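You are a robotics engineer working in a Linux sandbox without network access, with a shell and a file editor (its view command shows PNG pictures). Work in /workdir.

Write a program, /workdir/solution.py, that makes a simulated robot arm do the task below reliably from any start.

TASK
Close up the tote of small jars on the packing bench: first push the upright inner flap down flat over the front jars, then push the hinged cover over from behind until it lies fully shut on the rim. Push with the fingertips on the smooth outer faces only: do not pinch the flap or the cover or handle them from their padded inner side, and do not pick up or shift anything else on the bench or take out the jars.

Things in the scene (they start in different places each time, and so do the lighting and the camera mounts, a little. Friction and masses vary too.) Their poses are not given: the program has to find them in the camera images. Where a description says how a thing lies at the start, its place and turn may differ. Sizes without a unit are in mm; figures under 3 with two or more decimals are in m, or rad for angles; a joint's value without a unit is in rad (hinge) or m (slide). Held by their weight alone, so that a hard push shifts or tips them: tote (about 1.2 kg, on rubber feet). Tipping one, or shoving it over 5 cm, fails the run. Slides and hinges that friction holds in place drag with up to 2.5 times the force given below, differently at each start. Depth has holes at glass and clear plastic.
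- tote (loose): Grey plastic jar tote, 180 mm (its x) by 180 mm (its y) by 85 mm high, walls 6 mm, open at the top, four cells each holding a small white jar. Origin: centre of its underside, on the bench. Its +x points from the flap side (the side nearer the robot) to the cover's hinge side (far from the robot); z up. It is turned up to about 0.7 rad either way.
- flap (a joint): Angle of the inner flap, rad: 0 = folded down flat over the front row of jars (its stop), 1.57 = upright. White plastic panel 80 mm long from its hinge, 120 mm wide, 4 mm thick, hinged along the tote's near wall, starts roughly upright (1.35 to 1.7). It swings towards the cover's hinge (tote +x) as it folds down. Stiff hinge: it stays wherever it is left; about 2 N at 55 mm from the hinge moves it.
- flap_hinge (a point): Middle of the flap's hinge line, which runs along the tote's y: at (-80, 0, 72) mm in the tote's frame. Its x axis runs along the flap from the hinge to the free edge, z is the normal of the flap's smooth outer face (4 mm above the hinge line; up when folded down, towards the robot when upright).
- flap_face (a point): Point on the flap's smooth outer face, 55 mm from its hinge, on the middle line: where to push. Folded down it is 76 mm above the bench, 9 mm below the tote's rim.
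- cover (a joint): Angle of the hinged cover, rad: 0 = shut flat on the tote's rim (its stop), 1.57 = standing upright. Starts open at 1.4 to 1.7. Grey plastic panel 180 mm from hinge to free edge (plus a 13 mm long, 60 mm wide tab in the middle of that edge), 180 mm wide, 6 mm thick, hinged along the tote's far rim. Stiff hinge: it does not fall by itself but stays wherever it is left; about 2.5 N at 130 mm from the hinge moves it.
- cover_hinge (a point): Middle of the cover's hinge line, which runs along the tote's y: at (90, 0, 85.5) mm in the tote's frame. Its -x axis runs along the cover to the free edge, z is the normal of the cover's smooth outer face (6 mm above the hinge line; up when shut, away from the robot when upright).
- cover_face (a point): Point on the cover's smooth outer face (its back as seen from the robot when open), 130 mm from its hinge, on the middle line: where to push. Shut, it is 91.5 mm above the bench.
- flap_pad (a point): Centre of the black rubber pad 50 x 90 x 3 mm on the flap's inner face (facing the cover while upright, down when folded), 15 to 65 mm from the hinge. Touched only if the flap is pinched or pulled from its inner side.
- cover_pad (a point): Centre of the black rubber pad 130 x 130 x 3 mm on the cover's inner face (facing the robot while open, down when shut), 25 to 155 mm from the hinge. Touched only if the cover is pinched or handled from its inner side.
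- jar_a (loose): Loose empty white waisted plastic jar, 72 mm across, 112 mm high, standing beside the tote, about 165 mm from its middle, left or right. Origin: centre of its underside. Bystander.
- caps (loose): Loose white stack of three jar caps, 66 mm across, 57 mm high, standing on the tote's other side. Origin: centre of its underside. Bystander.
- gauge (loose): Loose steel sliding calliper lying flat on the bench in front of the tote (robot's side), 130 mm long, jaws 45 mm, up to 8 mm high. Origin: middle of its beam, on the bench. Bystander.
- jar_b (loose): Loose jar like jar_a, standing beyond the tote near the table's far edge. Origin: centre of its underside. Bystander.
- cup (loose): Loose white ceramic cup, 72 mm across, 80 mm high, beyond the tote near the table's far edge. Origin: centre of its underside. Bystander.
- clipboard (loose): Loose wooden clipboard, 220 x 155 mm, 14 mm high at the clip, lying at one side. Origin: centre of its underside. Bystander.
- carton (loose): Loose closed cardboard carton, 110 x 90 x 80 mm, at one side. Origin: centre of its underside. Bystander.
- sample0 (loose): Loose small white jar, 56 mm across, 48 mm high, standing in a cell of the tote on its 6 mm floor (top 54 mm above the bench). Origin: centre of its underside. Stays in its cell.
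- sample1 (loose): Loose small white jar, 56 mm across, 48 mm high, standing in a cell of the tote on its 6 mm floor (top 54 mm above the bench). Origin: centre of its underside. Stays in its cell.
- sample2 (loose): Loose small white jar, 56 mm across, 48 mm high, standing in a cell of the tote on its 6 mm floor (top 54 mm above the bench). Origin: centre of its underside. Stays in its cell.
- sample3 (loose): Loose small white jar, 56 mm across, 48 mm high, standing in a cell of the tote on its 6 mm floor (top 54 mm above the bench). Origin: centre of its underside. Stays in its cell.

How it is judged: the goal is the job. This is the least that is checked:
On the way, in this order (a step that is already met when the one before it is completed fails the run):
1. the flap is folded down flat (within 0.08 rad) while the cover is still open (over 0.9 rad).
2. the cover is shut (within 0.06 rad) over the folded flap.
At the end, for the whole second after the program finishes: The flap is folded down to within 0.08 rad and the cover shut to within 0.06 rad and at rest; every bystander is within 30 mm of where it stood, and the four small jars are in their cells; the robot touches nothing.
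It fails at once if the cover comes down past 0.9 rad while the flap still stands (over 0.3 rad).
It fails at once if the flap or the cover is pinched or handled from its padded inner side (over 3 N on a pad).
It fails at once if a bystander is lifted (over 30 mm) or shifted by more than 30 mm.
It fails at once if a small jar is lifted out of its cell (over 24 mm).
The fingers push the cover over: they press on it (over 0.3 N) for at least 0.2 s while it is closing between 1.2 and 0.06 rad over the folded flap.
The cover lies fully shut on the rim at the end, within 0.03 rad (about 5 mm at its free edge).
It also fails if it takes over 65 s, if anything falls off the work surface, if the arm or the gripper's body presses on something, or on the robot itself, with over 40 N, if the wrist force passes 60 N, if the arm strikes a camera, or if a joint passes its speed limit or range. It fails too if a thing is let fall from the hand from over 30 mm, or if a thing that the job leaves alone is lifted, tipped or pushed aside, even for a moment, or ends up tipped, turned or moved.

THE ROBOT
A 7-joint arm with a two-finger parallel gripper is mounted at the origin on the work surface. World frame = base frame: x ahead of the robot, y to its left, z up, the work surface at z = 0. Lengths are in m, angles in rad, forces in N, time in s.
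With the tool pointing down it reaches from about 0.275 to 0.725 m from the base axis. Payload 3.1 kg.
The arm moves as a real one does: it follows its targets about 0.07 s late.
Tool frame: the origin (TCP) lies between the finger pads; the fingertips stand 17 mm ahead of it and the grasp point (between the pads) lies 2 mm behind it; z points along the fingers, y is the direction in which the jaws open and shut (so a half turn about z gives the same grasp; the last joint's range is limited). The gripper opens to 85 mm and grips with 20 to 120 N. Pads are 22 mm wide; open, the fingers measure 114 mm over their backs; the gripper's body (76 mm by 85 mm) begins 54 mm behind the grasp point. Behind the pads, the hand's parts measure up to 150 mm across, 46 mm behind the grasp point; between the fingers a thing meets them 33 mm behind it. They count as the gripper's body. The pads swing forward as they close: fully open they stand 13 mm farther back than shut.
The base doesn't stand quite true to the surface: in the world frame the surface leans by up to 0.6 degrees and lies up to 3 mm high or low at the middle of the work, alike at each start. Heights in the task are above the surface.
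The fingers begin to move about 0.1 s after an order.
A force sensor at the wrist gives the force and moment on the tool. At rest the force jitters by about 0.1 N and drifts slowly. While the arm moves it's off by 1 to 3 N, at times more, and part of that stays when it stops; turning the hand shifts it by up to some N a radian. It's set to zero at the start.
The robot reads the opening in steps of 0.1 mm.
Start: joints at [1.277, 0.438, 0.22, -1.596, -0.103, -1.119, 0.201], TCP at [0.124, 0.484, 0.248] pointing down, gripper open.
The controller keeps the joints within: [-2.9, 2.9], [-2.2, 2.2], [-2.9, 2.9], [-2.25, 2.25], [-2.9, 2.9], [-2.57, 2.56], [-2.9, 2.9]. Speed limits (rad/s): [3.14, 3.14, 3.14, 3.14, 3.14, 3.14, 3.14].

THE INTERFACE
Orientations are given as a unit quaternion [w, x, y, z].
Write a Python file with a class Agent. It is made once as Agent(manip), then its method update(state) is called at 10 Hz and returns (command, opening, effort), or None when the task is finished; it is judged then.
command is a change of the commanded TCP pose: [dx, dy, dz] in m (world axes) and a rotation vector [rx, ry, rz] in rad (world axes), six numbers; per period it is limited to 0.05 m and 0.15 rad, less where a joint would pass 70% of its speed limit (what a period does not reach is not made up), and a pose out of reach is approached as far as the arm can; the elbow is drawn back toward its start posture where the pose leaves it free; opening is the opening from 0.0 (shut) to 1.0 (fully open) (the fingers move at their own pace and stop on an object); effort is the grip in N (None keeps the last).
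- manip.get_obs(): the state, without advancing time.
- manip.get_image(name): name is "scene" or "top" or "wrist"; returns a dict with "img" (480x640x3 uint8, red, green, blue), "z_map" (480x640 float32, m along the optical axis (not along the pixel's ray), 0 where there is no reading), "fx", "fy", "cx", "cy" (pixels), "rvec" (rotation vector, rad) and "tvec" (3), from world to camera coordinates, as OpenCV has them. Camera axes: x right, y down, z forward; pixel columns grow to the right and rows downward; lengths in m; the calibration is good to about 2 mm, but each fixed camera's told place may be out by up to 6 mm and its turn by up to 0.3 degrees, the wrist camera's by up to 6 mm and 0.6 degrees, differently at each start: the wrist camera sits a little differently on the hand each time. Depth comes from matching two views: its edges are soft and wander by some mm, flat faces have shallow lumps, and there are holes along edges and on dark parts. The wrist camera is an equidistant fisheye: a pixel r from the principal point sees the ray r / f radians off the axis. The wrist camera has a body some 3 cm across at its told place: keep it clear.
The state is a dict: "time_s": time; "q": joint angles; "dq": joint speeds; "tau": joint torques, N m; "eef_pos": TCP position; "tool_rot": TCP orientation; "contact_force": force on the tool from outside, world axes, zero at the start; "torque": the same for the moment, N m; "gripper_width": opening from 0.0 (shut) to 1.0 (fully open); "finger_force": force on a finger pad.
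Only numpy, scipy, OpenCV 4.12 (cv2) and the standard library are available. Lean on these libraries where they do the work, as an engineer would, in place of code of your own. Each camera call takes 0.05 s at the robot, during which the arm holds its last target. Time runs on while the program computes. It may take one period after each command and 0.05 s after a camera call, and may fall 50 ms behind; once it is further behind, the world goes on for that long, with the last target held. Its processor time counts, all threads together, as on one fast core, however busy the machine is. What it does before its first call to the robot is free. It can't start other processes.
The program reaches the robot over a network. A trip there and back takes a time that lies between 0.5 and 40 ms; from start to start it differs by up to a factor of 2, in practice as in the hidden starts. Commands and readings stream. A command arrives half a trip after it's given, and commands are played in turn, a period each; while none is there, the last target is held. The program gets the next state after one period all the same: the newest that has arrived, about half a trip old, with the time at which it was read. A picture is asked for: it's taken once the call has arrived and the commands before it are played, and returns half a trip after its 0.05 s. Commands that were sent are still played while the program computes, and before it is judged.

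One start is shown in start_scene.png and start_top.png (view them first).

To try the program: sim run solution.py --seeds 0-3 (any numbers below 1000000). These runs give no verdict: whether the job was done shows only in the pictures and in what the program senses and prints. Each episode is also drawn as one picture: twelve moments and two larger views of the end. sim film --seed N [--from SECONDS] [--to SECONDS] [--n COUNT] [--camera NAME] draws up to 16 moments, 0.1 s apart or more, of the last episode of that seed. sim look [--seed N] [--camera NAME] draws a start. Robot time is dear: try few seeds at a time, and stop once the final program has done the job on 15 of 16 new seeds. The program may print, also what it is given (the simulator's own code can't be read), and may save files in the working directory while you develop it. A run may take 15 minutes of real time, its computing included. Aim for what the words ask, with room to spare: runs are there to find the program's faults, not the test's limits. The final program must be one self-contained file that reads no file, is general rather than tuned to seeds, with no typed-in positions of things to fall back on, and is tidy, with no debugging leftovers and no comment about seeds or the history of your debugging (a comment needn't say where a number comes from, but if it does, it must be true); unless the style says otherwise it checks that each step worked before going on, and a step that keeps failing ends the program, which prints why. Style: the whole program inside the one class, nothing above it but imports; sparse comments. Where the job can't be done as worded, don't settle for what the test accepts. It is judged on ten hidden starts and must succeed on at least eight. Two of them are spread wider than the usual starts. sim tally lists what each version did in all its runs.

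View /workdir/start_scene.png

View /workdir/start_top.png

```bash
cd /workdir; ls -la; sim --help; which python python3; python3 -c "import numpy, scipy, cv2; print(numpy.__version__, scipy.__version__, cv2.__version__)"; python3 -c "import matplotlib"; nproc
```

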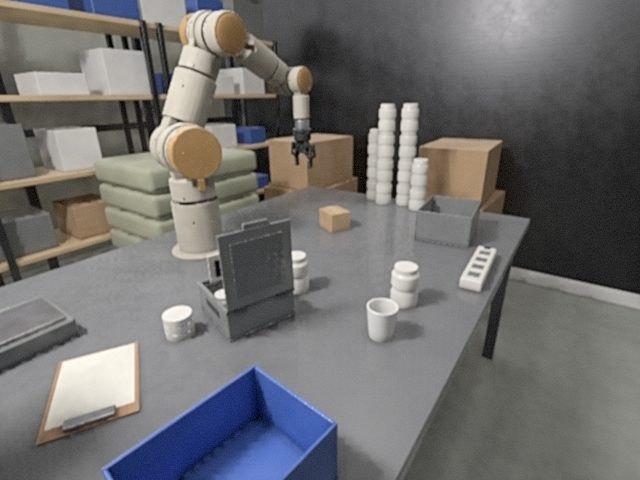

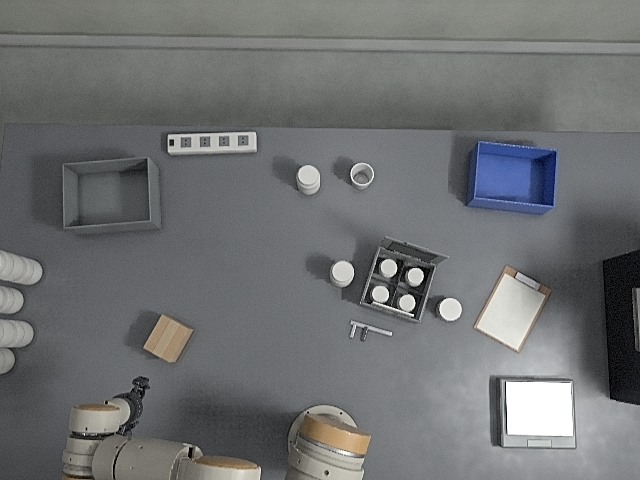

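```text
total 856
drwxr-xr-x  3 agent agent   4096 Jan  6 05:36 .
drwxr-xr-x 23 root  root    4096 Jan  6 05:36 ..
drwxr-xr-x  2 agent agent   4096 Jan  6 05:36 pics
-rw-r--r--  1 agent agent 431598 Jan  1  1970 start_scene.png
-rw-r--r--  1 agent agent 429997 Jan  1  1970 start_top.png
usage: sim [-h] {run,look,film,tally} ...

positional arguments:
  {run,look,film,tally}

options:
  -h, --help            show this help message and exit
/bin/python
/bin/python3
2.3.5 1.16.1 4.12.0
4
Traceback (most recent call last):
  File "<string>", line 1, in <module>
    import matplotlib
ModuleNotFoundError: No module named 'matplotlib'
```

```bash
cd /workdir; for c in run look film tally; do sim $c --help; done; ls pics; sim tally
```

```text
usage: sim run [-h] [--seeds SEEDS] [--film] program

positional arguments:
  program

options:
  -h, --help     show this help message and exit
  --seeds SEEDS
  --film
usage: sim look [-h] [--seed SEED] [--camera CAMERA]

options:
  -h, --help       show this help message and exit
  --seed SEED
  --camera CAMERA
usage: sim film [-h] [--seed SEED] [--from START] [--to STOP] [--n N]
                [--camera CAMERA]

options:
  -h, --help       show this help message and exit
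  --seed SEED
  --from START
  --to STOP
  --n N
  --camera CAMERA
usage: sim tally [-h] [program]

positional arguments:
  program

options:
  -h, --help  show this help message and exit
no runs yet
```

```bash
cd /workdir; mkdir -p data; cat > cap.py <<'E'
import numpy as np, pickle, os, time
class Agent:
    def __init__(s, m): s.m=m
    def update(s, st):
        d={n:s.m.get_image(n) for n in ("scene","top","wrist")}
        d['st']=st
        k=len(os.listdir('data'))
        pickle.dump(d,open(f'data/s{k}.pkl','wb'))
        print(k,st)
        for n in ("scene","top","wrist"): print(n,{a:b for a,b in d[n].items() if a not in('img','z_map')})
        return None
E
sim run cap.py --seeds 0-3; ls data pics
```

```text
seed 0: ran (1.53 s)
  peaks (forces smoothed over 0.04 s; joint_speed as a share of its limit): {'wrist_N': 0.22, 'joint_speed': 0.0}
  printed:
    1 {'time_s': 0.0, 'q': array([ 1.27738465,  0.43797018,  0.22056422, -1.59583321, -0.10169338,
           -1.11943086,  0.20130996]), 'dq': array([-0.00448712, -0.0011668 , -0.00395132,  0.00079973, -0.00047565,
            0.00129484,  0.00017398]), 'tau': array([-7.24375117e-02, -8.72339177e+01, -3.25327704e+00,  3.04497489e+01,
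           -1.84407662e+00,  3.28263902e-02,  9.16199779e-03]), 'eef_pos': array([0.12279046, 0.48455847, 0.2481003 ]), 'tool_rot': array([-3.98196063e-04,  7.89593791e-01,  6.13629456e-01, -6.13637650e-04]), 'contact_force': array([0., 0., 0.]), 'torque': array([-0.00291638, -0.00188642, -0.0043867 ]), 'finger_force': 0.0, 'gripper_width': 0.9995550351288056}
    scene {'fx': 358.56406636439107, 'fy': 358.56406636439107, 'cx': 318.56272679334495, 'cy': 236.0046481003234, 'rvec': array([ 1.90577892,  0.59652638, -0.39683266]), 'tvec': array([-0.46932889,  0.00856452,  1.37231648])}
    top {'fx': 630.7243680910015, 'fy': 630.7243680910015, 'cx': 316.5069148816724, 'cy': 242.8377103993177, 'rvec': array([ 2.13037783, -2.14458849,  0.18909144]), 'tvec': array([0.00461317, 0.58830651, 1.85336272])}
    wrist {'fx': 371.64829954431775, 'fy': 371.64829954431775, 'cx': 316.04857327335, 'cy': 237.61269113085004, 'rvec': array([-2.8084583 ,  0.35305015,  0.05813175]), 'tvec': array([-0.01632673,  0.43579173,  0.53278155])}
seed 1: ran (1.54 s)
  peaks (forces smoothed over 0.04 s; joint_speed as a share of its limit): {'wrist_N': 0.22, 'joint_speed': 0.0}
  printed:
    3 {'time_s': 0.0, 'q': array([ 1.27739151,  0.43797646,  0.22055466, -1.59584004, -0.10169144,
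           -1.11941273,  0.20129641]), 'dq': array([-0.00433068, -0.0007695 , -0.00191027,  0.00172522, -0.00034137,
            0.0004828 ,  0.00048047]), 'tau': array([-7.11063097e-02, -8.72240123e+01, -3.24851515e+00,  3.04615402e+01,
           -1.83525301e+00,  3.66307605e-02,  9.00690576e-03]), 'eef_pos': array([0.12279049, 0.48455936, 0.2480954 ]), 'tool_rot': array([-3.99700364e-04,  7.89590259e-01,  6.13634002e-01, -6.12106397e-04]), 'contact_force': array([0., 0., 0.]), 'torque': array([ 0.00432884, -0.00990418,  0.00293025]), 'finger_force': 0.0, 'gripper_width': 0.9995550351288056}
    scene {'fx': 358.56406636439107, 'fy': 358.56406636439107, 'cx': 318.56272679334495, 'cy': 236.0046481003234, 'rvec': array([ 1.86918846,  0.5788825 , -0.39189593]), 'tvec': array([-0.47659146,  0.01774129,  1.36952969])}
    top {'fx': 630.7243680910015, 'fy': 630.7243680910015, 'cx': 316.5069148816724, 'cy': 242.8377103993177, 'rvec': array([ 2.11123239, -2.15336411,  0.18867881]), 'tvec': array([0.03033718, 0.58364621, 1.87405655])}
    wrist {'fx': 371.64829954431775, 'fy': 371.64829954431775, 'cx': 316.04857327335, 'cy': 237.61269113085004, 'rvec': array([-2.80845359,  0.35310329,  0.05812149]), 'tvec': array([-0.01632688,  0.43579224,  0.53278208])}
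seed 2: ran (1.52 s)
  peaks (forces smoothed over 0.04 s; joint_speed as a share of its limit): {'wrist_N': 0.22, 'joint_speed': 0.0}
  printed:
    0 {'time_s': 0.0, 'q': array([ 1.27740074,  0.4379767 ,  0.22055907, -1.59583385, -0.1016989 ,
           -1.11940723,  0.20130098]), 'dq': array([-2.75042982e-03, -3.42658086e-04, -2.42421595e-03,  1.98096412e-05,
           -4.73429237e-04, -6.30674440e-05,  1.49779236e-04]), 'tau': array([-7.26162090e-02, -8.72331044e+01, -3.26331956e+00,  3.04496409e+01,
           -1.84136293e+00,  3.34986561e-02, -1.55226615e-03]), 'eef_pos': array([0.12278685, 0.48456642, 0.24809743]), 'tool_rot': array([-4.02537542e-04,  7.89586784e-01,  6.13638478e-01, -6.06300641e-04]), 'contact_force': array([0., 0., 0.]), 'torque': array([ 0.0010902 ,  0.00568766, -0.00309771]), 'finger_force': 0.0, 'gripper_width': 0.9995550351288056}
    scene {'fx': 358.56406636439107, 'fy': 358.56406636439107, 'cx': 318.56272679334495, 'cy': 236.0046481003234, 'rvec': array([ 1.90742334,  0.58806631, -0.42779203]), 'tvec': array([-0.46450866,  0.00832463,  1.38065449])}
    top {'fx': 630.7243680910015, 'fy': 630.7243680910015, 'cx': 316.5069148816724, 'cy': 242.8377103993177, 'rvec': array([ 2.16045569, -2.12477244,  0.21061604]), 'tvec': array([-0.00854219,  0.59391567,  1.87835306])}
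    wrist {'fx': 371.64829954431775, 'fy': 371.64829954431775, 'cx': 316.04857327335, 'cy': 237.61269113085004, 'rvec': array([-2.80846085,  0.35300149,  0.05814162]), 'tvec': array([-0.01630619,  0.43579058,  0.53277778])}
seed 3: ran (1.56 s)
  peaks (forces smoothed over 0.04 s; joint_speed as a share of its limit): {'wrist_N': 0.22, 'joint_speed': 0.0}
  printed:
    2 {'time_s': 0.0, 'q': array([ 1.27739409,  0.43797546,  0.22055222, -1.59583463, -0.10168222,
           -1.11941634,  0.20130314]), 'dq': array([-3.30885314e-03, -1.31519388e-04, -3.27644952e-03,  2.68893867e-04,
           -9.91728500e-04, -9.80172921e-04,  1.02684680e-05]), 'tau': array([-6.25596388e-02, -8.72288744e+01, -3.25814806e+00,  3.04405947e+01,
           -1.84162045e+00,  3.92480030e-02,  1.10742066e-02]), 'eef_pos': array([0.12278785, 0.48456039, 0.24809699]), 'tool_rot': array([-4.02859587e-04,  7.89593596e-01,  6.13629704e-01, -6.13887010e-04]), 'contact_force': array([0., 0., 0.]), 'torque': array([-0.00288103, -0.00400515, -0.00612457]), 'finger_force': 0.0, 'gripper_width': 0.9995550351288056}
    scene {'fx': 358.56406636439107, 'fy': 358.56406636439107, 'cx': 318.56272679334495, 'cy': 236.0046481003234, 'rvec': array([ 1.90382554,  0.59914689, -0.4091118 ]), 'tvec': array([-0.46561849, -0.00562162,  1.3887276 ])}
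    top {'fx': 630.7243680910015, 'fy': 630.7243680910015, 'cx': 316.5069148816724, 'cy': 242.8377103993177, 'rvec': array([ 2.16974959, -2.11912551,  0.16670716]), 'tvec': array([0.01112148, 0.56854668, 1.88878438])}
    wrist {'fx': 371.64829954431775, 'fy': 371.64829954431775, 'cx': 316.04857327335, 'cy': 237.61269113085004, 'rvec': array([-2.80844171,  0.35320101,  0.05810437]), 'tvec': array([-0.01634097,  0.43579053,  0.53278477])}
4 run
data:
s0.pkl
s1.pkl
s2.pkl
s3.pkl

pics:
```

```bash
cd /workdir; cat > viz.py <<'E'
import numpy as np, cv2, pickle
from scipy.spatial.transform import Rotation as R
def cloud(c, fish=False):
    v,u=np.mgrid[:480,:640]
    x=(u-c['cx'])/c['fx']; y=(v-c['cy'])/c['fy']
    if fish:
        r=np.hypot(x,y); k=np.tan(np.minimum(r,1.5))/np.maximum(r,1e-9); x=x*k;y=y*k
    z=c['z_map']
    P=np.stack([x*z,y*z,z],-1)
    Rm=R.from_rotvec(c['rvec']).as_matrix()
    return (P-c['tvec'])@Rm, z>0
def campos(c): return -R.from_rotvec(c['rvec']).as_matrix().T@c['tvec']
def hm(c,fish=False,lo=-0.02,hi=0.3):
    P,ok=cloud(c,fish)
    h=cv2.applyColorMap(np.clip((P[...,2]-lo)/(hi-lo)*255,0,255).astype(np.uint8),cv2.COLORMAP_TURBO); h[~ok]=0
    return h
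if __name__=='__main__':
    rows=[]
    for k in range(4):
        d=pickle.load(open(f'data/s{k}.pkl','rb'))
        print([campos(d[n]).round(3) for n in('scene','top','wrist')])
        Rt=R.from_quat(d['st']['tool_rot'],scalar_first=True)
        print(Rt.inv().apply(campos(d['wrist'])-d['st']['eef_pos']), (Rt.inv()*R.from_rotvec(d['wrist']['rvec']).inv()).as_matrix().round(3))
        t=d['top']; s=d['scene']
        f=lambda im,sl: cv2.resize(im[sl],(480,480),interpolation=cv2.INTER_NEAREST)
        a=np.s_[160:380,250:470]; b=np.s_[160:380,150:370]
        rows.append(np.hstack([f(t['img'][...,::-1],a),f(hm(t),a),f(s['img'][...,::-1],b),f(hm(s),b)]))
    cv2.imwrite('pics/a.png',np.vstack(rows))
    w=d['wrist']; cv2.imwrite('pics/w.png',np.hstack([w['img'][...,::-1],hm(w,True)]))
E
python3 viz.py
```

View /workdir/pics/a.png

View /workdir/pics/w.png

```text
[array([ 1.125, -0.757,  0.533]), array([0.264, 0.045, 1.952]), array([0.16 , 0.556, 0.373])]
[ 0.07875728  0.01791212 -0.12457469] [[-0.001 -0.952 -0.308]
 [ 1.    -0.001 -0.001]
 [ 0.    -0.308  0.952]]
[array([ 1.105, -0.764,  0.547]), array([0.27 , 0.018, 1.926]), array([0.16 , 0.556, 0.373])]
[ 0.07876253  0.01793959 -0.12457904] [[-0.001 -0.952 -0.308]
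 [ 1.    -0.001 -0.001]
 [ 0.    -0.308  0.952]]
[array([ 1.124, -0.773,  0.534]), array([0.277, 0.029, 1.953]), array([0.16 , 0.556, 0.373])]
[ 0.07875848  0.01800172 -0.12458853] [[-0.001 -0.952 -0.308]
 [ 1.    -0.001 -0.001]
 [ 0.    -0.308  0.952]]
[array([ 1.108, -0.785,  0.509]), array([0.253, 0.028, 1.947]), array([0.16 , 0.556, 0.373])]
[ 0.07876102  0.01795671 -0.1245857 ] [[-0.001 -0.952 -0.308]
 [ 1.    -0.001 -0.001]
 [ 0.    -0.308  0.952]]
```

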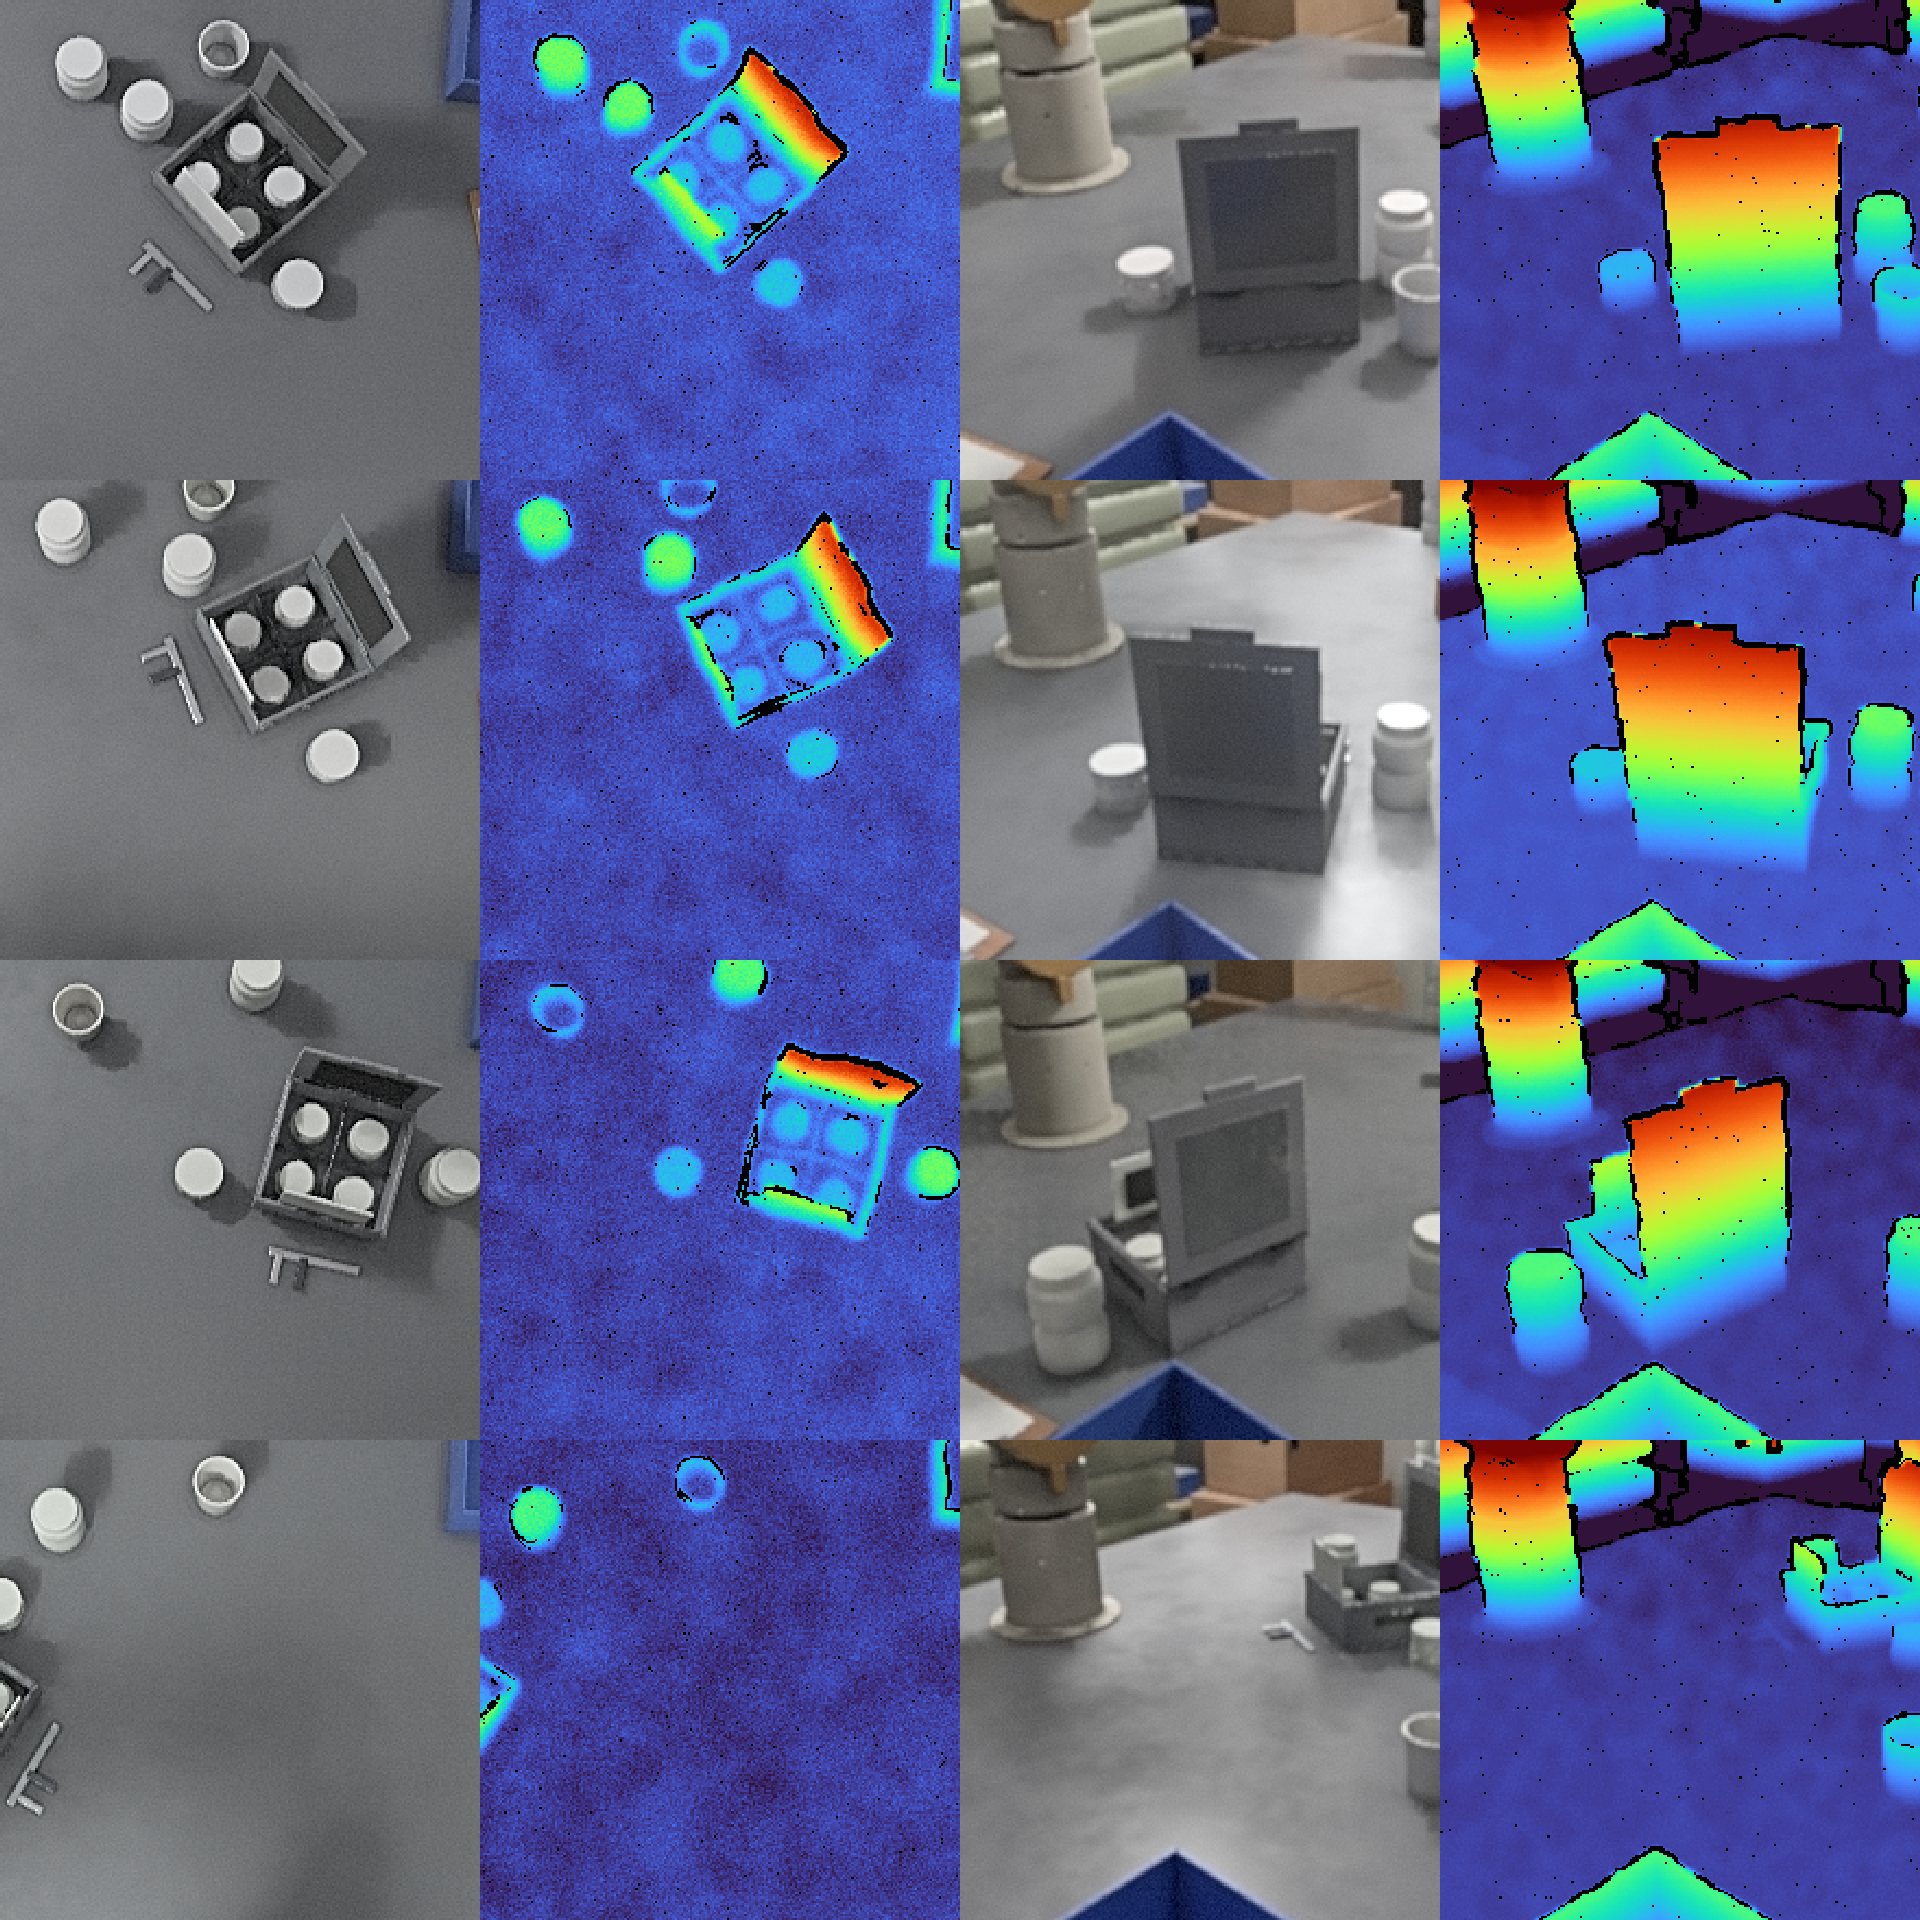

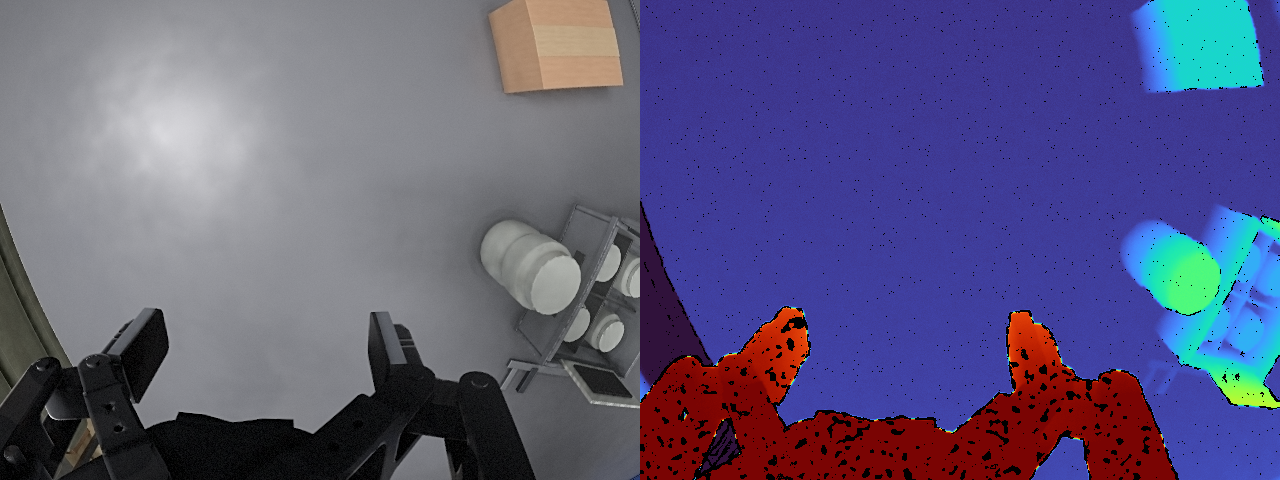

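```bash
cd /workdir; sim look --seed 4 --camera top; ls pics; for s in $(seq 5 19); do sim look --seed $s --camera top >/dev/null; done; ls pics
```

```text
picture: /workdir/pics/look_1.png
a.png
look_1.png
w.png
a.png
look_1.png
look_10.png
look_11.png
look_12.png
look_13.png
look_14.png
look_15.png
look_16.png
look_2.png
look_3.png
look_4.png
look_5.png
look_6.png
look_7.png
look_8.png
look_9.png
w.png
```

```bash
cd /workdir; python3 -c "
import cv2,numpy as np
im=[cv2.imread(f'pics/look_{i}.png') for i in range(1,17)]
print(im[0].shape)
c=[cv2.putText(cv2.resize(i[130:450,120:520],(480,384)),str(k+4),(5,25),0,0.8,(0,255,255),2) for k,i in enumerate(im)]
cv2.imwrite('pics/a.png',np.vstack([np.hstack(c[i*4:i*4+4]) for i in range(4)]))"
```

View /workdir/pics/a.png

```text
(480, 640, 3)
```

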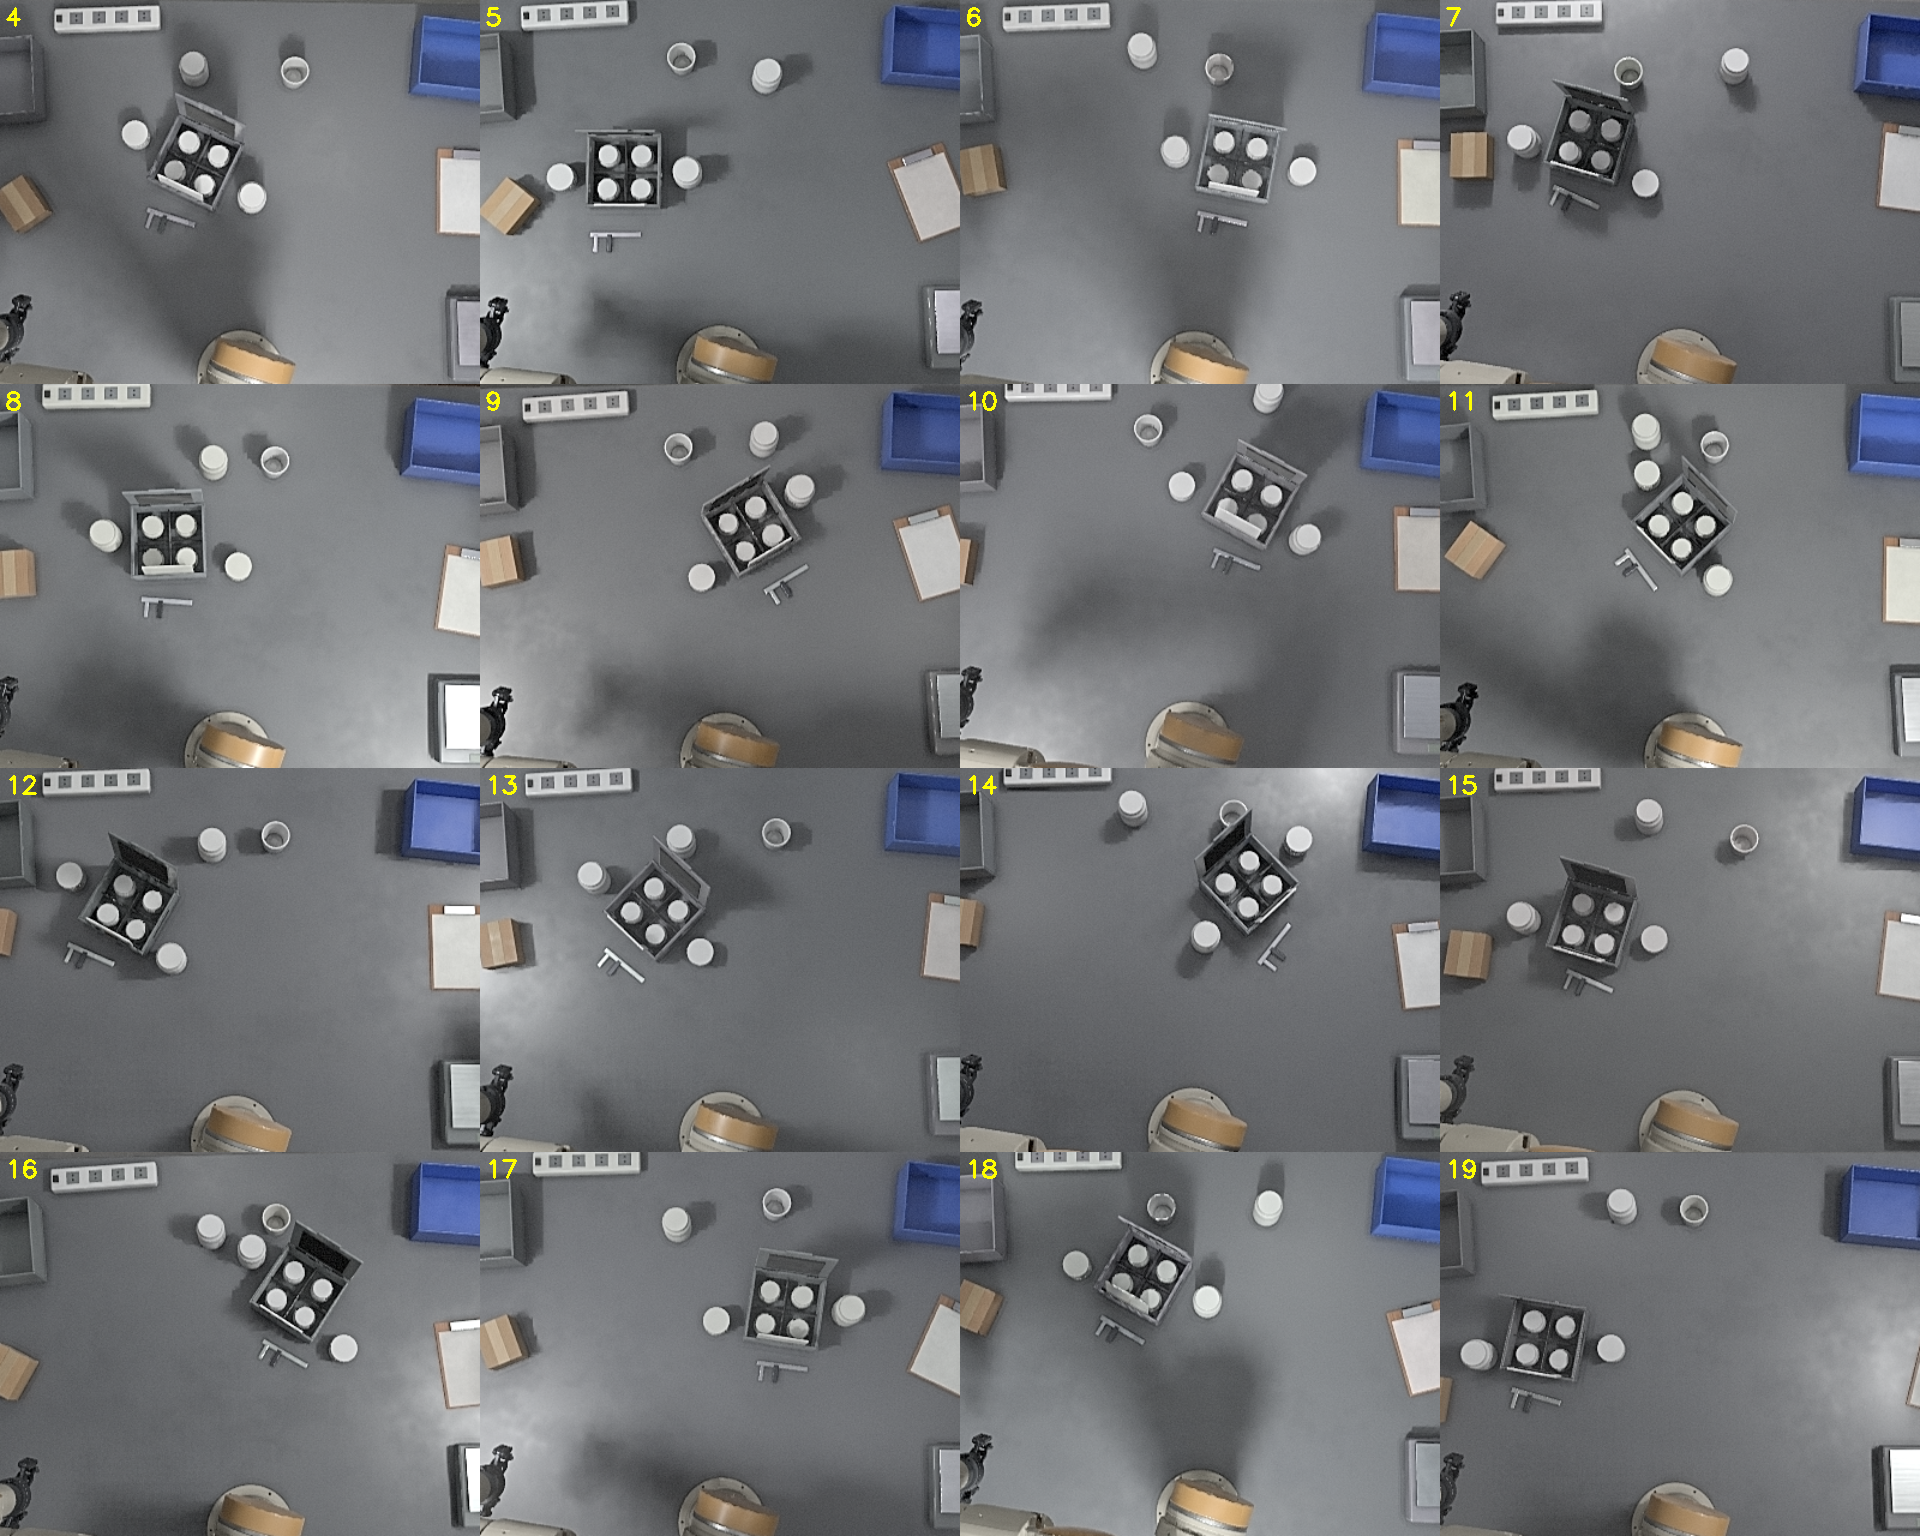

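```bash
cd /workdir; cat > coarse.py <<'E'
import numpy as np, cv2, pickle, time
from viz import cloud
def level(P):
    m=(np.abs(P[:,2])<0.03)&(P[:,0]>0.15)&(P[:,0]<0.85)&(np.abs(P[:,1])<0.55)
    Q=P[m][::7]; A=np.c_[Q[:,:2],np.ones(len(Q))]; k=np.ones(len(Q),bool)
    for t in (0.015,0.008,0.006,0.006):
        c=np.linalg.lstsq(A[k],Q[k,2],rcond=None)[0]; k=np.abs(A@c-Q[:,2])<t
    P=P.copy(); P[:,2]-=P[:,:2]@c[:2]+c[2]; return P,c
def find(P):
    g=0.005; x0,y0=0.1,-0.65; n=(170,260)
    ij=np.floor((P[:,:2]-(x0,y0))/g).astype(int); k=((ij>=0)&(ij<n)).all(1)
    H=np.full(n,-1,np.float32); np.maximum.at(H,tuple(ij[k].T),P[k,2])
    seen=H>-1
    F=np.where(seen,np.clip(H/0.05,0,1),0.5).astype(np.float32)
    a,b=np.mgrid[-32:33,-32:33]*g; out=[]
    for yaw in np.arange(-45,45,3)*np.pi/180:
        x=a*np.cos(yaw)+b*np.sin(yaw); y=-a*np.sin(yaw)+b*np.cos(yaw)
        d=np.maximum(abs(x),abs(y))
        rim=(d>0.08)&(d<0.09); o=(d>0.1)&(d<0.115); jars=np.hypot(abs(x)-0.042,abs(y)-0.042)<0.022
        T=rim/rim.sum()-o/o.sum()+jars/jars.sum()
        S=cv2.filter2D(F,-1,T.astype(np.float32)); i,j=np.unravel_index(S.argmax(),n)
        out.append((S.max(),x0+(i+.5)*g,y0+(j+.5)*g,yaw))
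    return max(out)
if __name__=='__main__':
  for k in range(4):
    d=pickle.load(open(f'data/s{k}.pkl','rb')); t=time.time()
    P,ok=cloud(d['top']); P,c=level(P[ok]); print(c.round(4),np.round(find(P),3),time.time()-t)
E
python3 coarse.py
cat > explore.py <<'E'
import numpy as np, pickle
from scipy.spatial.transform import Rotation as R
class Agent:
    def __init__(s,m): s.m=m; s.g=s.run(); s.log=[]; s.im=[]
    def update(s,st):
        s.st=st; s.log.append(st); c=next(s.g,None)
        if c is None: pickle.dump((s.log,s.im),open('explore.pkl','wb')); return None
        return c,0.0,40
    def go(s,p,yaw,tilt,T):
        p0=s.st['eef_pos']; r0=R.from_quat(s.st['tool_rot'],scalar_first=True)
        r=R.from_euler('ZYX',[yaw,-tilt,np.pi]); n=int(T*10)
        w=np.diff((1-np.cos(np.linspace(0,np.pi,n+1)))/2)
        d=np.r_[np.array(p)-p0,(r*r0.inv()).as_rotvec()]
        for a in w: yield d*a
        for _ in range(4): yield np.zeros(6)
        print(p,s.st['eef_pos'].round(4),(r*R.from_quat(s.st['tool_rot'],scalar_first=True).inv()).magnitude().round(3),s.st['q'].round(2),s.st['contact_force'].round(1))
        s.im.append((s.st,s.m.get_image('wrist')))
    def run(s):
        yield from s.go([0.2,0.45,0.38],1.1,0,1)
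        yield from s.go([0.45,-0.02,0.36],-0.9,0.35,2.5)
        yield from s.go([0.47,-0.06,0.33],-1.1,0.2,1)
        yield from s.go([0.72,-0.1,0.36],-0.3,-0.3,2)
        yield from s.go([0.82,-0.1,0.34],0,-0.1,1.5)
        yield from s.go([0.45,0.1,0.36],0.8,0.4,2.5)
E
sim run explore.py --seeds 0
```

```text
[ 0.0036 -0.0081  0.0067] [ 1.689  0.598 -0.138  0.733] 0.13319730758666992
[-0.0001 -0.0072  0.0047] [ 1.641  0.103 -0.598  0.   ] 0.11497139930725098
[-0.002  -0.0108  0.0039] [ 1.683  0.552 -0.238 -0.262] 0.10518741607666016
[-0.0008 -0.0028 -0.0017] [ 1.708  0.103 -0.588  0.   ] 0.09884476661682129
seed 0: stopped at 1.40 s: the program stopped with an error, or used up its computing time (1.4 s)
  peaks (forces smoothed over 0.04 s; joint_speed as a share of its limit): {'wrist_N': 1.27, 'joint_speed': 0.18}
  printed:
    Traceback (most recent call last):
      File "/workdir/explore.py", line 6, in update
        s.st=st; s.log.append(st); c=next(s.g,None)
                                     ~~~~^^^^^^^^^^
      File "/workdir/explore.py", line 19, in run
        yield from s.go([0.2,0.45,0.38],1.1,0,1)
      File "/workdir/explore.py", line 16, in go
        print(p,s.st['eef_pos'].round(4),(r*R.from_quat(s.st['tool_rot'],scalar_first=True).inv()).magnitude().round(3),s.st['q'].round(2),s.st['contact_force'].round(1))
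                                         ^^^^^^^^^^^^^^^^^^^^^^^^^^^^^^^^^^^^^^^^^^^^^^^^^^^^^^^^^^^^^^^^^^^^^^^^^^^
    AttributeError: 'float' object has no attribute 'round'
seed 0 drawn, picture: /workdir/pics/film_5_0.png
1 run
```

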